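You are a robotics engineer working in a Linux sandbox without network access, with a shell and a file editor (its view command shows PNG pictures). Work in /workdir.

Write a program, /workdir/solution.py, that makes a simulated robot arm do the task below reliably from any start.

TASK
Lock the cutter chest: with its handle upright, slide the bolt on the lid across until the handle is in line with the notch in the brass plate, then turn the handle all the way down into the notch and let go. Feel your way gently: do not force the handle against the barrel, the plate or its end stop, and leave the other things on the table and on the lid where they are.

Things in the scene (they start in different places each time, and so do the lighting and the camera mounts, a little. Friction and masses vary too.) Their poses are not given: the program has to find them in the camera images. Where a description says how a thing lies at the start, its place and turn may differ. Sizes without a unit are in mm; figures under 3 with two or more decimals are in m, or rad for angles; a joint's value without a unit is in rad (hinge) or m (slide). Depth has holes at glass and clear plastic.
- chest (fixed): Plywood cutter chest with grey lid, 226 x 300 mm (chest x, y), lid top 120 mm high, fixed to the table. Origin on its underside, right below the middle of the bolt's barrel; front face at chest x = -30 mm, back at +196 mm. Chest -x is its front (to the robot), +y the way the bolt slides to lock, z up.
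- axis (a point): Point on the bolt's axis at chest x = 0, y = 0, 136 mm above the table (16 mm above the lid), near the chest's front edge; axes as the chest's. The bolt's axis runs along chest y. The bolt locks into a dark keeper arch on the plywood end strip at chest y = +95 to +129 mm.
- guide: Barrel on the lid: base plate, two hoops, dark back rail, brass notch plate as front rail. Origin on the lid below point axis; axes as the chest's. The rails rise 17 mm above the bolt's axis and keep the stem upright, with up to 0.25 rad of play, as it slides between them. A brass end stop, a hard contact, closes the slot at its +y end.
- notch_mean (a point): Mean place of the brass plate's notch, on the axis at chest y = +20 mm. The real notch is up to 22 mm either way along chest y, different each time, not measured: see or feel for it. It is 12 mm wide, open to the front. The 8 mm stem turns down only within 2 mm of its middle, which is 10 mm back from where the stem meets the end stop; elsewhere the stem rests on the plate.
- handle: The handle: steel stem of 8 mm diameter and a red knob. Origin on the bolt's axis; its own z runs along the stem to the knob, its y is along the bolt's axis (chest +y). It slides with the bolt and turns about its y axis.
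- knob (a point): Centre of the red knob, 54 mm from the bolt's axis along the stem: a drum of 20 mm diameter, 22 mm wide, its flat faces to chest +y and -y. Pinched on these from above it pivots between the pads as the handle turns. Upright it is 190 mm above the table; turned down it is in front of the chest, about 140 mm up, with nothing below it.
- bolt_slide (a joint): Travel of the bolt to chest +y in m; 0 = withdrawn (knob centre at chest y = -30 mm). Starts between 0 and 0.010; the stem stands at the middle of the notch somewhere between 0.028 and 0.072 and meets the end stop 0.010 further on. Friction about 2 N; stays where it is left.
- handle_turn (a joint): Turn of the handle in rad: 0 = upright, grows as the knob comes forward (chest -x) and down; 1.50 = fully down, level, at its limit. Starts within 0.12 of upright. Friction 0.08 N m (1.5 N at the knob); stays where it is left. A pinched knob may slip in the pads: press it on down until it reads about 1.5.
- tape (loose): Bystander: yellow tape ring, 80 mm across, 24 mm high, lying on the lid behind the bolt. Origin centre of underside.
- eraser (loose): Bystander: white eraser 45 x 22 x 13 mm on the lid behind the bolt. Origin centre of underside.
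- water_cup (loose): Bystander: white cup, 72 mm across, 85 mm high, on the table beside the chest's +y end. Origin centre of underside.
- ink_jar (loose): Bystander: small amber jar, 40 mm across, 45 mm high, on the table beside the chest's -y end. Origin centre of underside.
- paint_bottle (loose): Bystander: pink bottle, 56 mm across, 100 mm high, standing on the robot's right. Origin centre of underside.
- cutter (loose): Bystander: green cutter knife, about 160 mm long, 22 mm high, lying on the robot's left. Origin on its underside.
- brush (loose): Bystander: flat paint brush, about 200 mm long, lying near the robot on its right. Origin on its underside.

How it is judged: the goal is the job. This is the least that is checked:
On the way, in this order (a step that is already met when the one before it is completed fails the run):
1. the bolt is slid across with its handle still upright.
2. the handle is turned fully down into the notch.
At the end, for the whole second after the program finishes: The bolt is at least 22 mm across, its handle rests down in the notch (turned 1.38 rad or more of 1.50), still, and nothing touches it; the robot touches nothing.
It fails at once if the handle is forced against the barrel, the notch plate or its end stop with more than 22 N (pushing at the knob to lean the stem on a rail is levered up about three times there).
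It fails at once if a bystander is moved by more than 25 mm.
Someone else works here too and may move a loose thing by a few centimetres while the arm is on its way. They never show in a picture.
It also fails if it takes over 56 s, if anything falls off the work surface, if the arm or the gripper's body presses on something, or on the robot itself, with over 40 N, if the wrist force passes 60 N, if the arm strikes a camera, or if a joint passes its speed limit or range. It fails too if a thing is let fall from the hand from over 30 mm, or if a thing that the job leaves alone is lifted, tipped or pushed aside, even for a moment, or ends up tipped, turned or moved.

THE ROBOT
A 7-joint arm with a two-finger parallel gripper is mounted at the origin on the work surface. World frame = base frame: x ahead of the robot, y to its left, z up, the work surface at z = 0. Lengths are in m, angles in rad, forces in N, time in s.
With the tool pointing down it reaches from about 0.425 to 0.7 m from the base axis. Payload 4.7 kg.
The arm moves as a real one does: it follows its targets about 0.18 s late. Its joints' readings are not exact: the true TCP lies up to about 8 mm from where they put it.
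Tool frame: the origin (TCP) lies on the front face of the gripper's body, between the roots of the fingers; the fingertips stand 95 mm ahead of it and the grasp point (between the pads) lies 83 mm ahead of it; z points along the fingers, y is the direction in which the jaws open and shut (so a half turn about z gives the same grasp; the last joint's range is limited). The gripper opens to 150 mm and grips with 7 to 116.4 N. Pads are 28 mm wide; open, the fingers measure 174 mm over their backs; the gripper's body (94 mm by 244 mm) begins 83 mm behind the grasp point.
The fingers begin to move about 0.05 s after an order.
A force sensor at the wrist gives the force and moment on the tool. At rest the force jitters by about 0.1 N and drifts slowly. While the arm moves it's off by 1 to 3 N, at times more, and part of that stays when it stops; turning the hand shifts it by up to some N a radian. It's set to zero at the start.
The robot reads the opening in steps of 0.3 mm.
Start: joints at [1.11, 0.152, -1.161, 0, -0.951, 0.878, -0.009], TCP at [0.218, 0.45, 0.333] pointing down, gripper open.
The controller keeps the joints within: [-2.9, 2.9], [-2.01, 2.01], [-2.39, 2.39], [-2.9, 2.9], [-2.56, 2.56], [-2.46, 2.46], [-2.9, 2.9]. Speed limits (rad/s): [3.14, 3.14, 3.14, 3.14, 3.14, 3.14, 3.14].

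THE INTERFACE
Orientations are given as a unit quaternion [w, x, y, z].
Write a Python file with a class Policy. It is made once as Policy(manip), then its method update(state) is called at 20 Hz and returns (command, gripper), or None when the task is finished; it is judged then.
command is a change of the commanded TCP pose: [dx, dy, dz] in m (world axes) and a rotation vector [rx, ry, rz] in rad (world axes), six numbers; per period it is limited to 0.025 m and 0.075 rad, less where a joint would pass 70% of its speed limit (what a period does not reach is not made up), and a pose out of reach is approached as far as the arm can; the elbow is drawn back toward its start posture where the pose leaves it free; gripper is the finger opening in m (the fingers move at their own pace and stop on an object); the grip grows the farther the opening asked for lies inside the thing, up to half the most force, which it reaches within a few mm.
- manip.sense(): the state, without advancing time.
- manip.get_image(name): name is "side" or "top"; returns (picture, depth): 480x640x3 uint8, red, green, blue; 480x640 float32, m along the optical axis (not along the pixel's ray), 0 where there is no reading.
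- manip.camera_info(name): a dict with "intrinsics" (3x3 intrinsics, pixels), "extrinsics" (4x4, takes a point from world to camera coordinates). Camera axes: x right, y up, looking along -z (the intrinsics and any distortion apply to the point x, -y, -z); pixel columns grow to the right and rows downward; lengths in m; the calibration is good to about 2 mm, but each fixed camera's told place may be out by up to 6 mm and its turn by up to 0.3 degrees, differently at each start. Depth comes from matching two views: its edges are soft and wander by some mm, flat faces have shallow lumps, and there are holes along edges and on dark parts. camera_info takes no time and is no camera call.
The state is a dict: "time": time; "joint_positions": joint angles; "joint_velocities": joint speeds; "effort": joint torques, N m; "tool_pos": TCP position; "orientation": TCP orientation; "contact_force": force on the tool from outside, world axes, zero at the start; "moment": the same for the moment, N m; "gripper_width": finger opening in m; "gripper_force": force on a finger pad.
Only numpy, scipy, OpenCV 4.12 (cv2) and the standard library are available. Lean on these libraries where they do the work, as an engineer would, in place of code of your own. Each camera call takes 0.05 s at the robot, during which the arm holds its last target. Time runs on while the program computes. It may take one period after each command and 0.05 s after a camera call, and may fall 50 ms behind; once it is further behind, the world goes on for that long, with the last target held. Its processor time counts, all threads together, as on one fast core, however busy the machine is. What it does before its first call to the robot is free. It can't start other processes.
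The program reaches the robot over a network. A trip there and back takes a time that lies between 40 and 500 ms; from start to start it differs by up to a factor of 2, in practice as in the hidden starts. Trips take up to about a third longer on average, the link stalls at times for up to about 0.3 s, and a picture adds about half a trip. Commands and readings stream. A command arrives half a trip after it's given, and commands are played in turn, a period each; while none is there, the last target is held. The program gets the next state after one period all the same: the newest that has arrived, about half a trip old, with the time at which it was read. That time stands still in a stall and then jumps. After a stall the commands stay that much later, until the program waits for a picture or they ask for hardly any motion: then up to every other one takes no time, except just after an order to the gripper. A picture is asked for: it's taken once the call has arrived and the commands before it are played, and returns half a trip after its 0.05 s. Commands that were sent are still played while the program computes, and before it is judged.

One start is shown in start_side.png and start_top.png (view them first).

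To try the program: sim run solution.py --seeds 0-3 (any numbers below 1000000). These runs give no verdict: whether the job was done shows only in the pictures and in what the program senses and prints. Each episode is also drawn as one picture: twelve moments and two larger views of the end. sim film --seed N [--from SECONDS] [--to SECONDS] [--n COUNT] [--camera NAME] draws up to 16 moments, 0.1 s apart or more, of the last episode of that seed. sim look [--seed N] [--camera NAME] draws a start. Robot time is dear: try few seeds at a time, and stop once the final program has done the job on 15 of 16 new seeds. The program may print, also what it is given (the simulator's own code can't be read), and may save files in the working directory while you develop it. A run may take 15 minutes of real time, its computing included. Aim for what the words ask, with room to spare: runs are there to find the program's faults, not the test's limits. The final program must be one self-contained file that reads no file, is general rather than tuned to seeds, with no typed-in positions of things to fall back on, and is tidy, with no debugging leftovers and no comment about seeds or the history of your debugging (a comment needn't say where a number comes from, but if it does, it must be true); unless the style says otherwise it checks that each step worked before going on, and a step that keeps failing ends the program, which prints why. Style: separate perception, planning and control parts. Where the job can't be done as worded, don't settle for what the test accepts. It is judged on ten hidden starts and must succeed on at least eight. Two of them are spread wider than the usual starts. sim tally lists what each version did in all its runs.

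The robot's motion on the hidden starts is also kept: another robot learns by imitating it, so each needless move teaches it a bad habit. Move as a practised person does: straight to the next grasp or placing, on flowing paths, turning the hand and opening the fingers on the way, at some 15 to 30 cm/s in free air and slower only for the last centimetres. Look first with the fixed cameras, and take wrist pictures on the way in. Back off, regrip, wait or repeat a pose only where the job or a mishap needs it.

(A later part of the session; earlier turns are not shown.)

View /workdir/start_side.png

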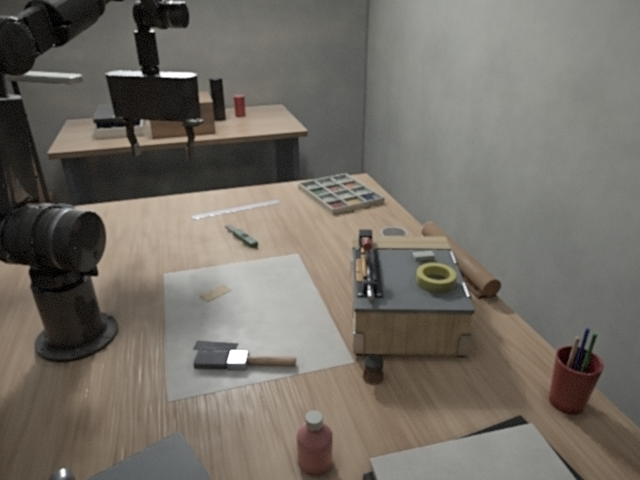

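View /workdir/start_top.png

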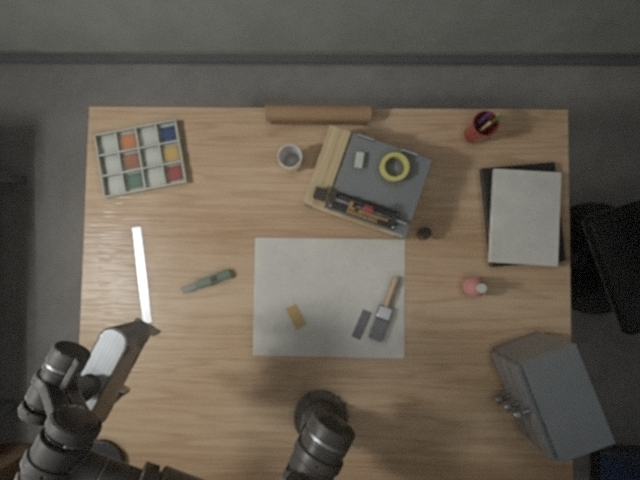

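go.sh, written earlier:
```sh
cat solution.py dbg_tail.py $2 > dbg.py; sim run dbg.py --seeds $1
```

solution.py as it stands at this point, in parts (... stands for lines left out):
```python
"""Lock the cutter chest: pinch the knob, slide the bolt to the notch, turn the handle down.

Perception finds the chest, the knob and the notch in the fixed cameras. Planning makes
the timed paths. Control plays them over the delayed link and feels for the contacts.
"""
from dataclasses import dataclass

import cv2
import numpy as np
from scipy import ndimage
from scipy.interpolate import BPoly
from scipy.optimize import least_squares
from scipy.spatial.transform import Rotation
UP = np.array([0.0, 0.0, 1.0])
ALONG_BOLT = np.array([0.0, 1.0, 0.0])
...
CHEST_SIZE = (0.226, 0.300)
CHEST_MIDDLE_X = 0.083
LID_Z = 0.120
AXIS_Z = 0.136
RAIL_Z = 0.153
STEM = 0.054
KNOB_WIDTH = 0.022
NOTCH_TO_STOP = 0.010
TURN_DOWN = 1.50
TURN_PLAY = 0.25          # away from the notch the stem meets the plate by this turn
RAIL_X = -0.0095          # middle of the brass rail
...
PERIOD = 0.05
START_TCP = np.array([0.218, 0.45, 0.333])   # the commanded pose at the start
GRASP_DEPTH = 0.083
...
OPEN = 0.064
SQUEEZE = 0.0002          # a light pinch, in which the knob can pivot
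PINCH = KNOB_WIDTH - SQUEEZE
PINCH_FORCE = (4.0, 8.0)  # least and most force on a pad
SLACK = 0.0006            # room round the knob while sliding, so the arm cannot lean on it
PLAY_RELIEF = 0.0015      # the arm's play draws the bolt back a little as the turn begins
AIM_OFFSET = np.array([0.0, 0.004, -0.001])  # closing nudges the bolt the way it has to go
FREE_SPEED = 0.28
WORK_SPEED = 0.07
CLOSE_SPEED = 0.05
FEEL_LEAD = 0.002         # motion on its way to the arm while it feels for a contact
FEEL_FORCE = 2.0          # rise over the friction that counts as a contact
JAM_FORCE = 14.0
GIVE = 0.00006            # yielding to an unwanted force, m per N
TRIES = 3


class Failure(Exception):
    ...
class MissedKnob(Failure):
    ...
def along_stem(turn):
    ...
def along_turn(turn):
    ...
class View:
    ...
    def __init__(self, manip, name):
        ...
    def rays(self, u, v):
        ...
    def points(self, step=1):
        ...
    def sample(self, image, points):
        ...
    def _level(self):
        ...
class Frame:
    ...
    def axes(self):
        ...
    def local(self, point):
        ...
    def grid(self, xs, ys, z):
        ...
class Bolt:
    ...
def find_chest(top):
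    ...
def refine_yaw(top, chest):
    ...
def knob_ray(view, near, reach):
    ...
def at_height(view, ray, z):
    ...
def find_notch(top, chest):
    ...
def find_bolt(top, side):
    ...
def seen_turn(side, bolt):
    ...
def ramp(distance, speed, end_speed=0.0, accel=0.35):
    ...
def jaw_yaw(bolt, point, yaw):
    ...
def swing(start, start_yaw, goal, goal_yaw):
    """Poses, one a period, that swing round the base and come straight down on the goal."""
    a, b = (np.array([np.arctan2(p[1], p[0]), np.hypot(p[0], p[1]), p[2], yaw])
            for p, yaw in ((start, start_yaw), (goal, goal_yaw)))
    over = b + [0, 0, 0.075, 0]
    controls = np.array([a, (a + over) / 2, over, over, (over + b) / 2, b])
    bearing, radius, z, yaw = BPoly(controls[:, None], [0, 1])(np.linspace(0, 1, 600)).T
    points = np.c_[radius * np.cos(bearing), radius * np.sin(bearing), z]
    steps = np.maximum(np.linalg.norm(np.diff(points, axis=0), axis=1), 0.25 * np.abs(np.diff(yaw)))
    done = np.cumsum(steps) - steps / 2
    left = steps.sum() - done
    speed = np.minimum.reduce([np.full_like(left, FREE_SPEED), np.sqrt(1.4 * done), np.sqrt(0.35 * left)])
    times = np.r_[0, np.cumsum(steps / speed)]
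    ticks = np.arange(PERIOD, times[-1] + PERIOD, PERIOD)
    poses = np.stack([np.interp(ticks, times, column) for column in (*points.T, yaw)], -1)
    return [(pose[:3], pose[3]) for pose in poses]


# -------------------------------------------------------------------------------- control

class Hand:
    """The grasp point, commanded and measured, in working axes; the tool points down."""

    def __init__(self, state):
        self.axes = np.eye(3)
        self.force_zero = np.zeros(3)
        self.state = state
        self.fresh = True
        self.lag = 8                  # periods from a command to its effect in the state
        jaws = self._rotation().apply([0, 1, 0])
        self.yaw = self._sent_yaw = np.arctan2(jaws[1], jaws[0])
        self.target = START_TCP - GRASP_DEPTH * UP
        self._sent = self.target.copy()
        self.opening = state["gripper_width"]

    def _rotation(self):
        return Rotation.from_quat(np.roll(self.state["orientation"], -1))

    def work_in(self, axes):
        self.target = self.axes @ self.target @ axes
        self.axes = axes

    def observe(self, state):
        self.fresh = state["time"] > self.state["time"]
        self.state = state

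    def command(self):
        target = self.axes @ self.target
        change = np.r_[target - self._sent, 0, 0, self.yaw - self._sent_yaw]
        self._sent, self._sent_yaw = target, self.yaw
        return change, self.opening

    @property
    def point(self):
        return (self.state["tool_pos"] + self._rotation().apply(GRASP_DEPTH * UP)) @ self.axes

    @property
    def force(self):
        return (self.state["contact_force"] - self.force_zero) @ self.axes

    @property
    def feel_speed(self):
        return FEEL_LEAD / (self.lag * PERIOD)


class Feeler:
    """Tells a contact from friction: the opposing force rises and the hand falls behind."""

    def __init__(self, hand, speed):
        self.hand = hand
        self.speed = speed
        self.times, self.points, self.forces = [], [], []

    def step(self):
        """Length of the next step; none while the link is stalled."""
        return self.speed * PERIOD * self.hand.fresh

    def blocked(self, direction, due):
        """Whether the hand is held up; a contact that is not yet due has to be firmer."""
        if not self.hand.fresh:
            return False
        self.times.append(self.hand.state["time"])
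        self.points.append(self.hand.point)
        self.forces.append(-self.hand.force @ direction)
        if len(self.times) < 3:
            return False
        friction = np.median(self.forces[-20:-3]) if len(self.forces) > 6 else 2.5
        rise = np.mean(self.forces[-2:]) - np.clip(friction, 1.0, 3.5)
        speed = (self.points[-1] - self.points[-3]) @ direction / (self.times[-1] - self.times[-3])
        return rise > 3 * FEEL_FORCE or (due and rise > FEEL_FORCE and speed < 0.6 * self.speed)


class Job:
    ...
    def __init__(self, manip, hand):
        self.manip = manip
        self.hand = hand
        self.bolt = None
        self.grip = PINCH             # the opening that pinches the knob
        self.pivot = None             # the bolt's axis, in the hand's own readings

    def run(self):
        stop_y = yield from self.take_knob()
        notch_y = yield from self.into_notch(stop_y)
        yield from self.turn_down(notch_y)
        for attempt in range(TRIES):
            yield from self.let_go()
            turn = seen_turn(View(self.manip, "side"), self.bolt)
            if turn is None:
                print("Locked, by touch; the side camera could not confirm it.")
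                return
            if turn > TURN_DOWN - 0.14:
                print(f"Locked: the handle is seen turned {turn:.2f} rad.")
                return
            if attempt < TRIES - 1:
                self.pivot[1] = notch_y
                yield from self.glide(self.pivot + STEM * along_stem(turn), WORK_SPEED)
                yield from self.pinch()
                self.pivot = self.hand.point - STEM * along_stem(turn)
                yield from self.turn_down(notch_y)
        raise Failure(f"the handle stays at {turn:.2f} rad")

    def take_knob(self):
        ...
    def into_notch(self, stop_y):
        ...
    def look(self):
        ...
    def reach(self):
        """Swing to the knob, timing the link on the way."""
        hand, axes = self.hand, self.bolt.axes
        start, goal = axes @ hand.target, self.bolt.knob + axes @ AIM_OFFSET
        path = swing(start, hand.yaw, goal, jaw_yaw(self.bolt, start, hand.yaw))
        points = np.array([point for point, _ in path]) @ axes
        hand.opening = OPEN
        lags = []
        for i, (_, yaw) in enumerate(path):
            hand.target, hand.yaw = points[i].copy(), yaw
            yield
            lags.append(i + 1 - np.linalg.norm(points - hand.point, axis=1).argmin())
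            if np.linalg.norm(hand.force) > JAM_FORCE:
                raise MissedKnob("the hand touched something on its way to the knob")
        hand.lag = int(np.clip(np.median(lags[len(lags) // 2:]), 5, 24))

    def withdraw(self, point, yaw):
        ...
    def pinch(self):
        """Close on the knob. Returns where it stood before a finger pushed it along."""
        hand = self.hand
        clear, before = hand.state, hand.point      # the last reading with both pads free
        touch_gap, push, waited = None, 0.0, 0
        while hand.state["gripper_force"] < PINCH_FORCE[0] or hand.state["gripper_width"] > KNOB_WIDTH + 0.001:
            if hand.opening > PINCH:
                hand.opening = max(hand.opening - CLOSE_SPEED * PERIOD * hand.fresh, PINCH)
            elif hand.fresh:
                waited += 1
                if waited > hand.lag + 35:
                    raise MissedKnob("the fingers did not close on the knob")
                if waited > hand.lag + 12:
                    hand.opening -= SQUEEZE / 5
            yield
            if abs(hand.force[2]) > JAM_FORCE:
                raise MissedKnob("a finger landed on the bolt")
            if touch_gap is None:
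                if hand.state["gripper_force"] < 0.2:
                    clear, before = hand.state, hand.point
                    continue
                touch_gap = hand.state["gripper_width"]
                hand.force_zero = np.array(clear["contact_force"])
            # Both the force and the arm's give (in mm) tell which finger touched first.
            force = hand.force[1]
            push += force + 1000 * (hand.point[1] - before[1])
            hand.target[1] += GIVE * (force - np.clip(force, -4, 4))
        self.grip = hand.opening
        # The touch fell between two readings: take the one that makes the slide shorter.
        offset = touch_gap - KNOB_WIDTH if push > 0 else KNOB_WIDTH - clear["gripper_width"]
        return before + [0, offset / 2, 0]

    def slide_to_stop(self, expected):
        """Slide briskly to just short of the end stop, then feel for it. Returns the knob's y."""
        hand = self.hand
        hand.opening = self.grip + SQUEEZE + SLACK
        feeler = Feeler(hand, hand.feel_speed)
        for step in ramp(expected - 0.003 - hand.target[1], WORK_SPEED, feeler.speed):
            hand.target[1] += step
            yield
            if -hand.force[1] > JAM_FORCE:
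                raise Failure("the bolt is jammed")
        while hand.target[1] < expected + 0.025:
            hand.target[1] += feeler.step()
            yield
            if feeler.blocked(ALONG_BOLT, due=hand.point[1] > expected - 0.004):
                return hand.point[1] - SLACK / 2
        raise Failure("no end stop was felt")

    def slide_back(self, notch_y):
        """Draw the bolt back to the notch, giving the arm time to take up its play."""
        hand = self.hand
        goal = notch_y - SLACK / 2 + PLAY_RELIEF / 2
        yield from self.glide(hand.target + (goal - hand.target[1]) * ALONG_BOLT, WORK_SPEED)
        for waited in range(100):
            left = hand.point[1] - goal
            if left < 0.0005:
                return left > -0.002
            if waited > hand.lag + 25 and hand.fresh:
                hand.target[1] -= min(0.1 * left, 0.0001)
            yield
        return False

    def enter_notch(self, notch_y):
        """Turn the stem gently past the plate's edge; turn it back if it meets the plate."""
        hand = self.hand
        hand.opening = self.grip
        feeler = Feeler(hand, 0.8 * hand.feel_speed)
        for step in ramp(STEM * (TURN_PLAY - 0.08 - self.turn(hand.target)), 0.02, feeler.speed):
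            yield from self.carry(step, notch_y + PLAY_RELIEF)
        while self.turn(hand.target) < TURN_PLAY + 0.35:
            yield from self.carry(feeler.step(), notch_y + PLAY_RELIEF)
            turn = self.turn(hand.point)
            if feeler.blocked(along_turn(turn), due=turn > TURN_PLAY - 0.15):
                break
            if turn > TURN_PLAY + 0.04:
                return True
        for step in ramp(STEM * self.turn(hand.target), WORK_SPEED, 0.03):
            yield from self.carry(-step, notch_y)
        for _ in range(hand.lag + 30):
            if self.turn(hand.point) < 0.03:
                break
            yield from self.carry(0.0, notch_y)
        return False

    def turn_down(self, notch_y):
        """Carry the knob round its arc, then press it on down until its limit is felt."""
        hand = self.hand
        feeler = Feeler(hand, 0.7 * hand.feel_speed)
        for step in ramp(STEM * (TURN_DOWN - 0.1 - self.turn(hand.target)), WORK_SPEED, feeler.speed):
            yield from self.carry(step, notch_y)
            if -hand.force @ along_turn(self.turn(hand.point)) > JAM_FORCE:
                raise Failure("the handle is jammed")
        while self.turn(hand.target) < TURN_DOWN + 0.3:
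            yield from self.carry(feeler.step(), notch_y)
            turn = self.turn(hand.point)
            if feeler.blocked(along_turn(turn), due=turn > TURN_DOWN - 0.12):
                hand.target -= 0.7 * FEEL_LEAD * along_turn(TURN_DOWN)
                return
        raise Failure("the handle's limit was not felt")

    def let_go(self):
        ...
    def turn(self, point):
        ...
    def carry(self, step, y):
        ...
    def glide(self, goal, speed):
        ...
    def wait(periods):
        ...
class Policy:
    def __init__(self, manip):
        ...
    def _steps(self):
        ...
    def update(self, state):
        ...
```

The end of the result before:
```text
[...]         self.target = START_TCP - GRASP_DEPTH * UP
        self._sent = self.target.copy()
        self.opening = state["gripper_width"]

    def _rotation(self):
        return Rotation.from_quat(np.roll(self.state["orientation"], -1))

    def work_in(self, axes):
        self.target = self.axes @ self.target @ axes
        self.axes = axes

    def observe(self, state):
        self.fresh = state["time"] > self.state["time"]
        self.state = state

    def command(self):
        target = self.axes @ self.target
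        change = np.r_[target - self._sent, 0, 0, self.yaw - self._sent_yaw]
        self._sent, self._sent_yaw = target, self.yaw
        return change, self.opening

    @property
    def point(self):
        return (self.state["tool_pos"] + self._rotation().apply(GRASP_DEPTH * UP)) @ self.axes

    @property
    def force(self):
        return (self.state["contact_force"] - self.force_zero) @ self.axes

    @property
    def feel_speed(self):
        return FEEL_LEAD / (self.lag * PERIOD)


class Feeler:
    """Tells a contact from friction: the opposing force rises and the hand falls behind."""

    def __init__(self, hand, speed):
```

```bash
cd /workdir; python - <<'E'
import pickle,glob,numpy as np
np.set_printoptions(precision=1,suppress=True,linewidth=200)
log=pickle.load(open('logs/r_498_-134.pkl','rb'))[0]
for l in log[8:24]: print(l[0],'%.2f'%l[1]['time'],l[1]['contact_force'],l[1]['tool_pos']*1e3)
for f in glob.glob('logs/r_*'):
    log=pickle.load(open(f,'rb'))[0];t=np.array([l[1]['time'] for l in log])
    F=np.array([np.linalg.norm(l[1]['contact_force']) for l in log if l[0]=='reach'])
    print(f,'max',F.max().round(1),'last15',F[-15:].max().round(1),'stale',(np.diff(t)<=0).sum(),'maxjump',np.diff(t)[1:].max().round(2))
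E
```

```text
reach 0.74 [-2.8  0.7  0.4] [221.3 446.9 330.2]
reach 0.76 [-1.6 -0.8 -0.8] [223.5 446.  330.3]
reach 0.76 [-1.6 -0.8 -0.8] [223.5 446.  330.3]
reach 0.76 [-1.6 -0.8 -0.8] [223.5 446.  330.3]
reach 0.76 [-1.6 -0.8 -0.8] [223.5 446.  330.3]
reach 0.99 [ 0.6  0.9 -1.5] [263.9 425.6 332.8]
reach 1.04 [-0.9  1.2  1.1] [273.3 420.  333.1]
reach 1.10 [ 1.1 -1.1  0.3] [277.2 417.5 333.3]
reach 1.14 [ 0.4 -1.4 -0.3] [276.1 418.3 333.5]
withdraw 1.20 [-12.6   8.4  -1.5] [276.3 418.4 333.6]
withdraw 1.24 [-7.6  2.5 -0.7] [282.5 414.5 334.2]
withdraw 1.29 [-4.3  3.3 -0. ] [293.4 407.2 334.9]
withdraw 1.34 [-1.2  1.8 -1.6] [303.9 399.6 335.5]
withdraw 1.40 [ 0.8  1.5 -2. ] [316.  390.4 336.3]
withdraw 1.45 [ 2.1  1.8 -0.9] [326.3 382.2 337.1]
withdraw 1.49 [ 0.2  0.8 -1.4] [334.9 374.9 337.7]
logs/r_599_35.pkl max 3.9 last15 3.7 stale 4 maxjump 0.21
logs/r_608_-38.pkl max 7.2 last15 3.6 stale 6 maxjump 0.29
logs/r_506_-49.pkl max 4.9 last15 2.6 stale 0 maxjump 0.07
logs/r_560_81.pkl max 8.8 last15 3.1 stale 3 maxjump 0.15
logs/r_498_-134.pkl max 12.4 last15 3.4 stale 9 maxjump 0.49
logs/r_551_82.pkl max 7.8 last15 4.0 stale 6 maxjump 0.29
```

```bash
cd /workdir; python - <<'E'
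s=open('solution.py').read()
def rep(a,b):
    global s
    assert a in s,a
    s=s.replace(a,b)
rep("from dataclasses","from collections import deque\nfrom dataclasses")
rep('''        self.fresh = True
''','''        self.fresh = True             # False while the link is stalled
        self._forces = deque([state["contact_force"]], maxlen=3)
''')
rep('''["time"]
        self.state = state
''','''["time"]
        self.state = state
        if self.fresh:
            self._forces.append(state["contact_force"])
''')
rep('''    @property
    def feel_speed''','''    def jammed(self, direction):
        """Whether a large force opposes the direction for longer than a jolt."""
        return -(np.median(self._forces, axis=0) - self.force_zero) @ self.axes @ direction > JAM_FORCE

    @property
    def feel_speed''')
rep('''            if np.linalg.norm(hand.force) > JAM_FORCE:
                raise MissedKnob("the hand touched something on its way to the knob")''','''            if hand.jammed(-UP):
                raise MissedKnob("the hand came down on something")''')
rep("abs(hand.force[2]) > JAM_FORCE","hand.jammed(-UP)")
rep("-hand.force[1] > JAM_FORCE","hand.jammed(ALONG_BOLT)")
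rep("-hand.force @ along_turn(self.turn(hand.point)) > JAM_FORCE","hand.jammed(along_turn(self.turn(hand.point)))")
rep('''        return rise > 3 * FEEL_FORCE or (due and rise > FEEL_FORCE and speed < 0.6 * self.speed)
''','''        if speed > 0.6 * self.speed:
            return rise > 4 * FEEL_FORCE
        return rise > (FEEL_FORCE if due else 2.5 * FEEL_FORCE)
''')
rep("SLACK / 2 + PLAY_RELIEF / 2","SLACK / 2 + 0.8 * PLAY_RELIEF")
rep("TURN_DOWN - 0.1 - self.turn","TURN_DOWN - 0.07 - self.turn")
open('solution.py','w').write(s)
E
rm logs/*; sh go.sh 200-207 | grep -v -e drawn -e let_go
```

```text
seed 200: ran (14.93 s)
  peaks (forces smoothed over 0.04 s; joint_speed as a share of its limit): {'wrist_N': 8.69, 'joint_speed': 0.18}
  printed:
    Locked: the handle is seen turned 1.50 rad.
    504_110 yaw -13 turn0 0.03 travel 58.4 lag 7 side [3. 0. 5.]
    reach 2.8s
    pinch 1.1s off 4.2 g 9.7
    slide_to_stop 2.1s th 0.03 dy 10.3 Ft 1.5 Fy 7.6 Fr 3
    slide_back 1.3s th 0.02 dy 1.2 Ft 1.4 Fy 7.6 Fr 2
    enter_notch 2.2s th 0.29 dy 1.1 Ft 4.9 Fy 3.1 Fr 5 gate [-1.6, -1.3, 0.5, 1.0]
    turn_down 2.6s th 1.52 dy 0.6 Ft 8.4 Fy 2.3 Fr 5
seed 201: ran (15.63 s)
  peaks (forces smoothed over 0.04 s; joint_speed as a share of its limit): {'wrist_N': 10.35, 'joint_speed': 0.17}
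  printed:
    Locked: the handle is seen turned 1.48 rad.
    570_-56 yaw 13 turn0 -0.00 travel 33.7 lag 6 side [ 4. -1.  0.]
    reach 3.5s
    pinch 1.1s off 4.8 g 0.4
    slide_to_stop 1.9s th -0.01 dy 9.4 Ft 2.2 Fy 10.1 Fr 4
    slide_back 1.3s th 0.01 dy 1.4 Ft 1.2 Fy 10.4 Fr 3
    enter_notch 2.0s th 0.29 dy 0.3 Ft 4.7 Fy 2.3 Fr 7 gate [0.3, 0.3, 0.3]
    turn_down 3.2s th 1.58 dy -0.1 Ft 9.1 Fy 1.7 Fr 6
seed 202: ran (20.91 s)
  peaks (forces smoothed over 0.04 s; joint_speed as a share of its limit): {'wrist_N': 8.94, 'joint_speed': 0.17}
  printed:
    Locked: the handle is seen turned 1.48 rad.
    590_-111 yaw -25 turn0 0.12 travel 32.4 lag 7 side [ 6. -1.  6.]
    reach 3.7s
    pinch 1.2s off 3.0 g 8.0
    slide_to_stop 1.9s th 0.13 dy 11.1 Ft 2.0 Fy 7.9 Fr 3
    slide_back 1.2s th 0.13 dy 1.3 Ft 2.0 Fy 7.9 Fr 3
    enter_notch 1.9s th 0.03 dy -0.5 Ft 3.9 Fy 2.1 Fr 5 gate []
    slide_to_stop 1.3s th -0.02 dy 10.3 Ft 3.9 Fy 7.3 Fr 2
    slide_back 1.3s th 0.03 dy 3.0 Ft 2.3 Fy 7.3 Fr 1
    enter_notch 2.5s th 0.30 dy 2.1 Ft 3.9 Fy 2.6 Fr 2 gate [2.1, 2.0, 2.0, 2.0, 2.1]
    turn_down 2.8s th 1.49 dy 1.6 Ft 8.8 Fy 5.4 Fr 3
seed 203: ran (16.23 s)
  peaks (forces smoothed over 0.04 s; joint_speed as a share of its limit): {'wrist_N': 10.7, 'joint_speed': 0.18}
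  printed:
    Locked: the handle is seen turned 1.49 rad.
    506_-105 yaw -18 turn0 0.03 travel 45.9 lag 7 side [3. 0. 3.]
    reach 3.6s
    pinch 1.2s off 0.5 g 7.3
    slide_to_stop 2.0s th 0.03 dy 10.0 Ft 2.3 Fy 9.3 Fr 3
    slide_back 1.4s th 0.00 dy 1.4 Ft 2.3 Fy 9.7 Fr 2
    enter_notch 2.2s th 0.29 dy -0.1 Ft 3.3 Fy 2.6 Fr 2 gate [-0.2, -0.2, -0.2, -0.2, -0.2]
    turn_down 3.1s th 1.55 dy 1.3 Ft 8.9 Fy 2.4 Fr 6
seed 204: ran (17.36 s)
  peaks (forces smoothed over 0.04 s; joint_speed as a share of its limit): {'wrist_N': 10.18, 'joint_speed': 0.18}
  printed:
    Locked: the handle is seen turned 1.48 rad.
    505_-66 yaw -12 turn0 0.10 travel 46.0 lag 10 side [ 4. -2. -2.]
    reach 3.4s
    pinch 1.2s off 4.9 g 7.1
    slide_to_stop 2.7s th 0.10 dy 11.6 Ft 1.8 Fy 7.8 Fr 3
    slide_back 1.3s th 0.07 dy 1.3 Ft 1.8 Fy 7.8 Fr 4
    enter_notch 3.0s th 0.29 dy 0.3 Ft 4.0 Fy 2.5 Fr 4 gate [0.3, 0.3, 0.3, 0.3, 0.3, 0.2, 0.3, 0.3]
    turn_down 3.0s th 1.50 dy -0.1 Ft 9.4 Fy 2.4 Fr 3
seed 205: ran (18.92 s)
  peaks (forces smoothed over 0.04 s; joint_speed as a share of its limit): {'wrist_N': 8.41, 'joint_speed': 0.18}
  printed:
    Locked: the handle is seen turned 1.56 rad.
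    616_52 yaw -21 turn0 0.05 travel 50.3 lag 11 side [ 1. -0.  1.]
    reach 3.2s
    pinch 1.2s off 1.1 g 8.6
    slide_to_stop 3.2s th 0.05 dy 12.3 Ft 1.7 Fy 7.0 Fr 3
    slide_back 1.4s th 0.06 dy 1.0 Ft 1.5 Fy 7.0 Fr 2
    enter_notch 3.0s th 0.29 dy 1.2 Ft 4.3 Fy 2.9 Fr 5 gate [-0.8, -0.7, -0.7, 0.4, 1.0]
    turn_down 4.2s th 1.54 dy 1.5 Ft 5.1 Fy 3.3 Fr 6
seed 206: ran (16.42 s)
  peaks (forces smoothed over 0.04 s; joint_speed as a share of its limit): {'wrist_N': 12.0, 'joint_speed': 0.17}
  printed:
    Locked: the handle is seen turned 1.48 rad.
    570_-140 yaw -3 turn0 0.00 travel 42.0 lag 6 side [1. 0. 1.]
    reach 3.8s
    pinch 1.2s off 1.9 g 7.6
    slide_to_stop 1.9s th 0.01 dy 10.8 Ft 1.6 Fy 9.3 Fr 3
    slide_back 1.2s th 0.01 dy 1.3 Ft 0.7 Fy 9.4 Fr 2
    enter_notch 2.1s th 0.29 dy 0.9 Ft 4.1 Fy 2.1 Fr 4 gate [0.9, 0.9, 0.9, 0.9]
    turn_down 3.4s th 1.55 dy -0.2 Ft 9.7 Fy 2.1 Fr 6
seed 207: ran (15.23 s)
  peaks (forces smoothed over 0.04 s; joint_speed as a share of its limit): {'wrist_N': 9.35, 'joint_speed': 0.17}
  printed:
    Locked: the handle is seen turned 1.46 rad.
    606_-106 yaw -15 turn0 0.05 travel 56.5 lag 6 side [-2.  3.  8.]
    reach 3.8s
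    pinch 1.1s off 3.5 g 0.2
    slide_to_stop 2.0s th 0.05 dy 10.0 Ft 2.4 Fy 7.3 Fr 2
    slide_back 1.2s th 0.06 dy 1.3 Ft 1.9 Fy 7.3 Fr 2
    enter_notch 2.0s th 0.29 dy -0.4 Ft 4.6 Fy 2.9 Fr 2 gate [-0.3, -0.3, -0.4, -0.4]
    turn_down 2.6s th 1.52 dy -0.2 Ft 8.5 Fy 2.4 Fr 4
8 run
```

```bash
cd /workdir; python - <<'E'
import pickle,glob,numpy as np
from solution import along_turn
np.set_printoptions(precision=1,suppress=True,linewidth=250,floatmode='fixed')
for f in sorted(glob.glob('logs/r_*')):
    log,A,knob=pickle.load(open(f,'rb'))[:3]
    i=[k for k,l in enumerate(log) if l[0]=='enter_notch'][0];j=i
    while log[j][0]=='enter_notch':j+=1
    ys=[l for l in log[:i] if l[0]=='slide_back'][0][4][1][1]-.0103
    L=log[i:j:2]
    print(f,'rel yaw %.0f'%np.degrees(np.arctan2(A[1,0],A[0,0])-np.arctan2(knob[1],knob[0])))
    print(' th',np.array([l[4][0]*10 for l in L]));print(' y ',np.array([(l[4][1][1]-ys)*1e3 for l in L]));print(' Ft',np.array([-l[4][2]@along_turn(l[4][0]) for l in L]))
E
```

```text
logs/r_504_110.pkl rel yaw -25
 th [0.2 0.2 0.2 0.2 0.4 0.6 1.0 1.3 1.4 1.4 1.5 1.8 2.0 2.0 2.0 2.1 2.4 2.5 2.6 2.7 2.7 2.8]
 y  [ 1.2  1.0  0.9  0.5 -0.7 -1.4 -1.6 -1.6 -1.7 -1.7 -1.7 -1.6 -1.6 -1.6 -1.6 -1.3 -0.4  0.2  0.6  0.9  1.0  1.1]
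 Ft [-0.9 -0.5 -0.5  2.0  4.5  4.1  3.0  3.8  3.9  4.3  4.3  2.7  3.1  3.0  3.0  3.5  3.3  3.3  3.1  3.2  3.3  3.1]
logs/r_505_-66.pkl rel yaw -4
 th [0.7 0.7 0.7 0.7 0.8 1.1 1.2 1.4 1.6 1.8 1.9 2.0 2.1 2.2 2.3 2.3 2.3 2.5 2.5 2.5 2.5 2.5 2.5 2.5 2.6 2.6 2.7 2.7 2.8 2.9]
 y  [1.3 1.1 1.0 1.0 0.8 0.6 0.5 0.3 0.3 0.3 0.3 0.3 0.3 0.3 0.3 0.3 0.3 0.3 0.3 0.3 0.3 0.3 0.3 0.3 0.2 0.3 0.3 0.3 0.3 0.3]
 Ft [0.4 0.4 0.7 0.6 3.4 3.8 3.6 3.5 3.5 3.8 3.6 3.3 3.6 3.3 3.3 3.3 3.3 3.3 3.4 2.7 2.5 2.9 2.9 3.5 2.9 3.5 3.6 3.8 3.4 3.2]
logs/r_506_-105.pkl rel yaw -6
 th [0.0 0.0 0.0 0.0 0.3 0.9 1.3 1.6 1.7 1.8 1.9 2.0 2.0 2.1 2.2 2.3 2.4 2.5 2.5 2.6 2.7 2.8]
 y  [ 1.4  1.1  1.1  1.0  0.7  0.1 -0.3 -0.2 -0.2 -0.2 -0.2 -0.2 -0.2 -0.2 -0.2 -0.2 -0.2 -0.2 -0.2 -0.2 -0.2 -0.2]
 Ft [ 0.0 -0.2  0.1  0.5  2.8  2.7  2.8  2.5  3.0  3.0  2.9  2.9  3.0  2.9  3.1  3.2  2.8  2.6  3.0  2.7  2.8  2.5]
logs/r_570_-140.pkl rel yaw 11
 th [0.1 0.1 0.1 0.1 0.1 0.2 0.4 1.0 1.4 1.6 1.7 1.9 2.0 2.1 2.3 2.4 2.5 2.6 2.7 2.8 2.9]
 y  [1.3 1.0 0.8 0.8 0.8 0.8 0.8 0.8 0.8 0.8 0.8 0.8 0.9 0.9 0.9 0.9 0.9 0.9 0.9 0.9 0.9]
 Ft [0.4 0.4 0.5 0.4 0.7 0.6 4.1 3.7 3.3 3.0 3.1 3.1 3.1 2.9 3.0 2.9 3.1 3.2 3.2 3.1 3.3]
logs/r_570_-56.pkl rel yaw 18
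 th [0.1 0.1 0.1 0.1 0.1 0.1 0.4 1.0 1.3 1.5 1.6 1.8 1.9 2.1 2.3 2.4 2.5 2.6 2.7 2.8]
 y  [1.4 0.9 0.8 0.7 0.4 0.2 0.3 0.3 0.3 0.3 0.3 0.3 0.3 0.3 0.3 0.3 0.3 0.3 0.3 0.3]
 Ft [0.8 1.0 1.0 1.0 1.4 2.0 4.4 3.0 3.5 3.7 3.8 3.7 3.6 3.6 3.6 3.7 3.2 3.5 3.5 3.7]
logs/r_590_-111.pkl rel yaw -15
 th [1.3 1.3 1.3 1.3 1.3 1.3 1.3 1.4 1.4 1.6 1.8 1.8 1.8 1.7 1.3 0.9 0.7 0.5 0.3]
 y  [ 1.3  0.9  0.8  0.7  0.7  0.6  0.4  0.1  0.1  0.1  0.1  0.1  0.2  0.2  0.1  0.1 -0.1 -0.3 -0.5]
 Ft [-0.5 -0.3  0.3  0.5  0.5  1.0  1.8  2.9  3.5  3.2  2.9  2.5  0.1 -1.1 -2.7 -2.8 -3.3 -3.1 -3.7]
logs/r_606_-106.pkl rel yaw -5
 th [0.6 0.6 0.6 0.6 0.7 0.7 1.2 1.4 1.7 1.8 1.9 2.1 2.2 2.3 2.4 2.5 2.6 2.7 2.8 2.9]
 y  [ 1.3  0.9  0.8  0.7  0.7  0.5 -0.2 -0.4 -0.3 -0.3 -0.3 -0.3 -0.3 -0.3 -0.3 -0.4 -0.4 -0.4 -0.4 -0.4]
 Ft [-0.2  0.0  0.2  0.6  1.6  3.8  3.8  4.6  3.7  3.8  3.8  3.6  3.4  4.0  3.9  4.0  3.8  4.0  3.9  3.5]
logs/r_616_52.pkl rel yaw -26
 th [0.6 0.6 0.6 0.6 0.7 0.8 1.1 1.3 1.4 1.5 1.6 1.6 1.7 1.8 1.8 1.9 1.9 2.0 2.1 2.3 2.3 2.3 2.3 2.4 2.6 2.6 2.7 2.8 2.8 2.9]
 y  [ 1.0  0.6  0.5  0.5 -0.5 -0.8 -0.8 -0.8 -0.8 -0.8 -0.8 -0.8 -0.8 -0.8 -0.8 -0.8 -0.8 -0.8 -0.8 -0.7 -0.7 -0.7 -0.7 -0.7 -0.2  0.4  0.8  1.0  1.1  1.2]
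 Ft [-1.2 -0.9 -0.6 -0.6  2.2  4.3  3.9  4.0  3.8  4.3  3.7  3.8  4.0  3.8  3.6  3.6  3.5  3.7  3.8  3.2  3.5  3.2  3.4  3.3  2.8  2.8  3.3  3.3  3.3  3.2]
```

```bash
cd /workdir; python - <<'E'
s=open('solution.py').read()
def rep(a,b):
    global s
    assert a in s,a
    s=s.replace(a,b)
rep('''    def __init__(self, hand, speed):
        self.hand = hand
        self.speed = speed
''','''    def __init__(self, hand, speed, least_friction):
        self.hand = hand
        self.speed = speed
        self.least_friction = least_friction
''')
rep('''        friction = np.median(self.forces[-20:-3]) if len(self.forces) > 6 else 2.5
        rise = np.mean(self.forces[-2:]) - np.clip(friction, 1.0, 3.5)
''','''        friction = np.median(self.forces[-20:-3]) if len(self.forces) > 6 else 0.0
        rise = np.mean(self.forces[-2:]) - np.clip(friction, self.least_friction, MOST_FRICTION)
''')
rep("Feeler(hand, hand.feel_speed)","Feeler(hand, hand.feel_speed, SLIDE_FRICTION)")
rep("0.8 * hand.feel_speed)","0.8 * hand.feel_speed, TURN_FRICTION)")
rep("0.7 * hand.feel_speed)","0.7 * hand.feel_speed, TURN_FRICTION)")
rep("FEEL_FORCE = 2.0 ","""SLIDE_FRICTION = 2.0
TURN_FRICTION = 3.2       # of the handle and of the knob in the pads together
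MOST_FRICTION = 3.5
FEEL_FORCE = 2.0 """)
rep("due=turn > TURN_DOWN - 0.12","due=turn > TURN_DOWN - 0.07")
rep('''    def run(self):
''','''    def run(self):
        """Do the job, then look whether the handle is down and press it on if it is not."""
''')
open('solution.py','w').write(s)
E
sh go.sh 202 | grep -v drawn; sim run solution.py --seeds 300-307 | grep -v -e drawn -e printed
```

```text
seed 202: ran (16.56 s)
  peaks (forces smoothed over 0.04 s; joint_speed as a share of its limit): {'wrist_N': 9.81, 'joint_speed': 0.17}
  printed:
    Locked: the handle is seen turned 1.49 rad.
    590_-111 yaw -25 turn0 0.12 travel 32.4 lag 7 side [ 6. -1.  6.]
    reach 3.7s
    pinch 1.2s off 3.0 g 8.0
    slide_to_stop 1.9s th 0.13 dy 11.1 Ft 2.0 Fy 7.9 Fr 3
    slide_back 1.2s th 0.13 dy 1.3 Ft 2.0 Fy 7.9 Fr 3
    enter_notch 2.2s th 0.29 dy 0.1 Ft 3.9 Fy 2.1 Fr 3 gate [0.1, 0.1, 0.1, 0.1, 0.1]
    turn_down 3.1s th 1.53 dy -0.1 Ft 8.1 Fy 2.2 Fr 6
    let_go 0.9s th 0.74 dy -0.0 Ft 8.1 Fy 2.5 Fr 6
1 run
seed 300: ran (15.54 s)
  peaks (forces smoothed over 0.04 s; joint_speed as a share of its limit): {'wrist_N': 10.43, 'joint_speed': 0.18}
    Locked: the handle is seen turned 1.47 rad.
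seed 301: ran (16.38 s)
  peaks (forces smoothed over 0.04 s; joint_speed as a share of its limit): {'wrist_N': 9.36, 'joint_speed': 0.17}
    Locked: the handle is seen turned 1.51 rad.
seed 302: ran (19.18 s)
  peaks (forces smoothed over 0.04 s; joint_speed as a share of its limit): {'wrist_N': 9.04, 'joint_speed': 0.19}
    Locked: the handle is seen turned 1.47 rad.
seed 303: ran (15.65 s)
  peaks (forces smoothed over 0.04 s; joint_speed as a share of its limit): {'wrist_N': 10.27, 'joint_speed': 0.16}
    Locked: the handle is seen turned 1.47 rad.
seed 304: ran (19.77 s)
  peaks (forces smoothed over 0.04 s; joint_speed as a share of its limit): {'wrist_N': 9.11, 'joint_speed': 0.17}
    Locked: the handle is seen turned 1.47 rad.
seed 305: ran (16.67 s)
  peaks (forces smoothed over 0.04 s; joint_speed as a share of its limit): {'wrist_N': 12.38, 'joint_speed': 0.17}
    Locked: the handle is seen turned 1.48 rad.
seed 306: ran (17.47 s)
  peaks (forces smoothed over 0.04 s; joint_speed as a share of its limit): {'wrist_N': 9.88, 'joint_speed': 0.18}
    Locked: the handle is seen turned 1.52 rad.
seed 307: ran (16.09 s)
  peaks (forces smoothed over 0.04 s; joint_speed as a share of its limit): {'wrist_N': 11.39, 'joint_speed': 0.16}
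    Locked: the handle is seen turned 1.47 rad.
8 run
```

```bash
cd /workdir; sim run solution.py --seeds 308-315 | grep -v -e printed; sim tally; ls pics | tail -30
```

```text
seed 308: ran (16.07 s)
  peaks (forces smoothed over 0.04 s; joint_speed as a share of its limit): {'wrist_N': 10.37, 'joint_speed': 0.18}
    Locked: the handle is seen turned 1.50 rad.
seed 309: ran (14.67 s)
  peaks (forces smoothed over 0.04 s; joint_speed as a share of its limit): {'wrist_N': 10.11, 'joint_speed': 0.18}
    Locked: the handle is seen turned 1.49 rad.
seed 310: ran (16.75 s)
  peaks (forces smoothed over 0.04 s; joint_speed as a share of its limit): {'wrist_N': 9.47, 'joint_speed': 0.17}
    Locked: the handle is seen turned 1.49 rad.
seed 311: ran (14.69 s)
  peaks (forces smoothed over 0.04 s; joint_speed as a share of its limit): {'wrist_N': 10.53, 'joint_speed': 0.18}
    Locked: the handle is seen turned 1.44 rad.
seed 312: ran (18.37 s)
  peaks (forces smoothed over 0.04 s; joint_speed as a share of its limit): {'wrist_N': 8.3, 'joint_speed': 0.2}
    Locked: the handle is seen turned 1.49 rad.
seed 313: ran (16.84 s)
  peaks (forces smoothed over 0.04 s; joint_speed as a share of its limit): {'wrist_N': 9.29, 'joint_speed': 0.17}
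    Locked: the handle is seen turned 1.50 rad.
seed 314: ran (15.34 s)
  peaks (forces smoothed over 0.04 s; joint_speed as a share of its limit): {'wrist_N': 10.32, 'joint_speed': 0.17}
    Locked: the handle is seen turned 1.46 rad.
seed 315: ran (16.02 s)
  peaks (forces smoothed over 0.04 s; joint_speed as a share of its limit): {'wrist_N': 10.63, 'joint_speed': 0.18}
    Locked: the handle is seen turned 1.49 rad.
seed 308 drawn, picture: /workdir/pics/film_51_308.png
seed 309 drawn, picture: /workdir/pics/film_51_309.png
seed 310 drawn, picture: /workdir/pics/film_51_310.png
seed 311 drawn, picture: /workdir/pics/film_51_311.png
seed 312 drawn, picture: /workdir/pics/film_51_312.png
seed 313 drawn, picture: /workdir/pics/film_51_313.png
seed 314 drawn, picture: /workdir/pics/film_51_314.png
seed 315 drawn, picture: /workdir/pics/film_51_315.png
8 run
versions 1-1: 6 runs
version 2, exp1.py: 1 runs, on seeds 0; peak wrist force 20 N, highest fall 0 mm, largest shift of a thing to be left alone 0 mm
version 3, exp2.py: 1 runs, on seeds 1; peak wrist force 16 N, highest fall 0 mm, largest shift of a thing to be left alone 0 mm
version 4, dbg.py: 2 runs, on seeds 0-1; peak wrist force 15 N, highest fall 0 mm, largest shift of a thing to be left alone 0 mm
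version 5, dbg.py: 2 runs, on seeds 0-1; peak wrist force 12 N, highest fall 0 mm, largest shift of a thing to be left alone 0 mm
version 6, dbg.py: 5 runs, on seeds 0-4; peak wrist force 10 N, highest fall 0 mm, largest shift of a thing to be left alone 0 mm
version 7, dbg.py: 1 runs, on seeds 2; peak wrist force 11 N, highest fall 0 mm, largest shift of a thing to be left alone 0 mm
version 8, dbg.py: 1 runs, on seeds 5; peak wrist force 18 N, highest fall 0 mm, largest shift of a thing to be left alone 0 mm
version 9, dbg.py: 1 runs, on seeds 5; peak wrist force 9 N, highest fall 0 mm, largest shift of a thing to be left alone 0 mm
version 10, dbg.py: 6 runs, on seeds 100-105; peak wrist force 11 N, highest fall 0 mm, largest shift of a thing to be left alone 0 mm
version 11, dbg.py: 8 runs, on seeds 200-207; peak wrist force 12 N, highest fall 0 mm, largest shift of a thing to be left alone 0 mm
version 12, dbg.py: 1 runs, on seeds 202; peak wrist force 10 N, highest fall 0 mm, largest shift of a thing to be left alone 0 mm
version 13, solution.py as it stands: 16 runs, on seeds 300-315; peak wrist force 12 N, highest fall 0 mm, largest shift of a thing to be left alone 0 mm
film_34_205.png
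film_34_206.png
film_34_207.png
film_35_202.png
film_43_300.png
film_43_301.png
film_43_302.png
film_43_303.png
film_43_304.png
film_43_305.png
film_43_306.png
film_43_307.png
film_51_308.png
film_51_309.png
film_51_310.png
film_51_311.png
film_51_312.png
film_51_313.png
film_51_314.png
film_51_315.png
film_7_0.png
film_8_1.png
look_1.png
plot.png
plot1.png
rect.png
sideA.png
sideB.png
topA.png
topB.png
```

```bash
cd /workdir; python - <<'E'
import cv2,glob,numpy as np
T=[]
for f in sorted(glob.glob('pics/film_43_3*')+glob.glob('pics/film_51_3*')):
    im=cv2.imread(f)[675+130:675+330,600+170:600+420];im=cv2.resize(im,None,fx=1.9,fy=1.9,interpolation=cv2.INTER_CUBIC);cv2.putText(im,f[-7:-4],(5,20),0,.7,(0,255,255),2);T.append(im)
cv2.imwrite('pics/ends.png',np.vstack([np.hstack(T[i:i+4]) for i in range(0,16,4)]))
E
grep -n -i -e dbg -e seed -e pickle -e 'open(' solution.py; wc -l solution.py
```

View /workdir/pics/ends.png

```text
630 solution.py
```

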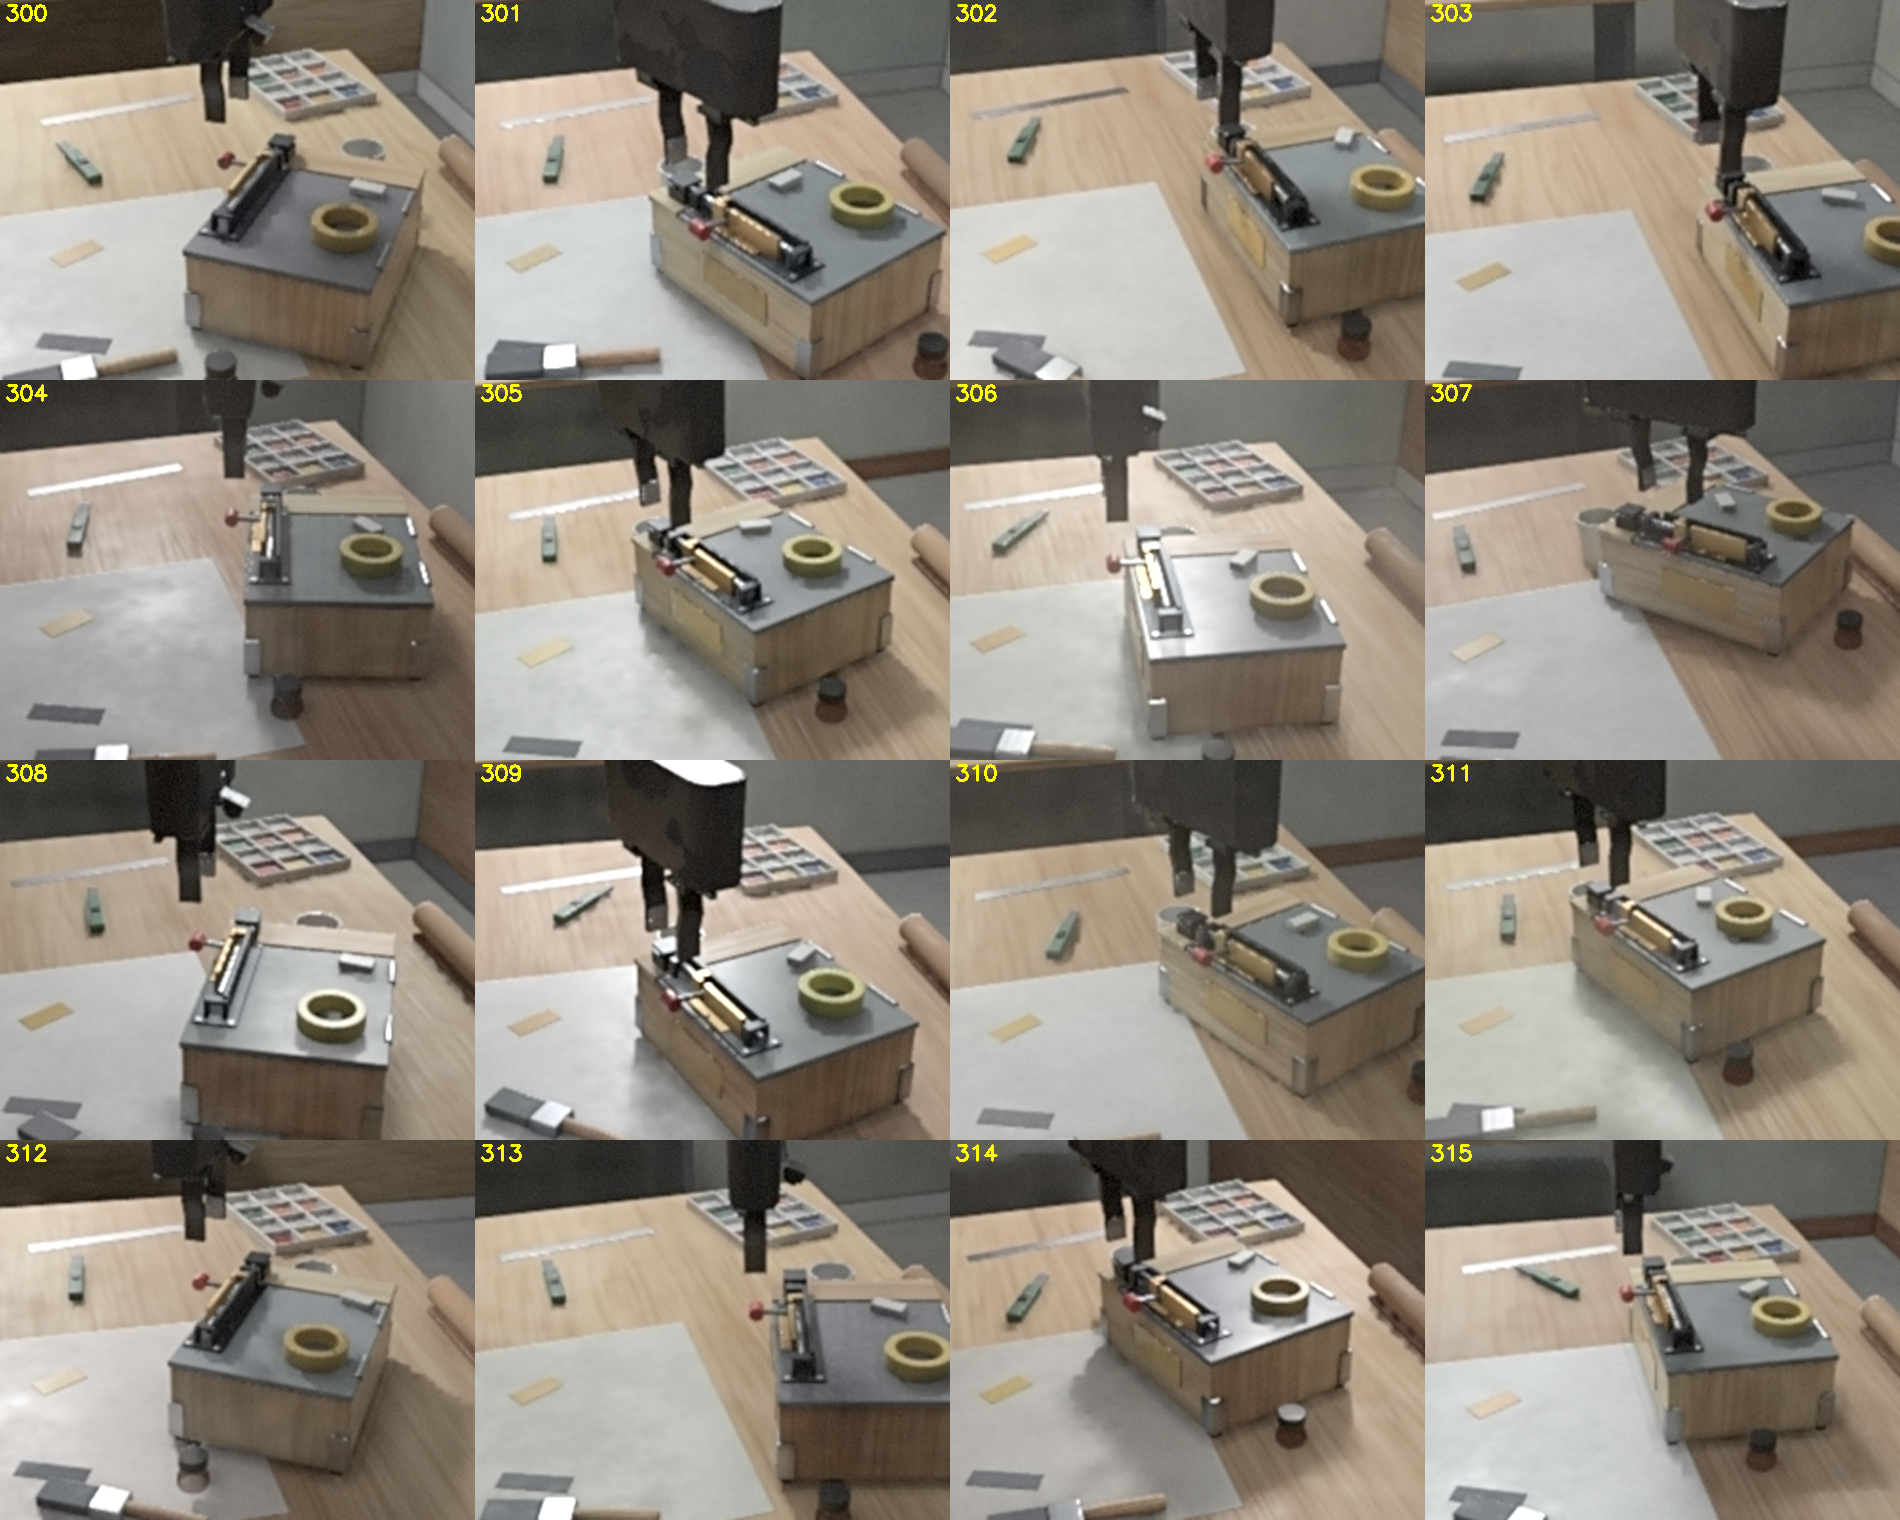

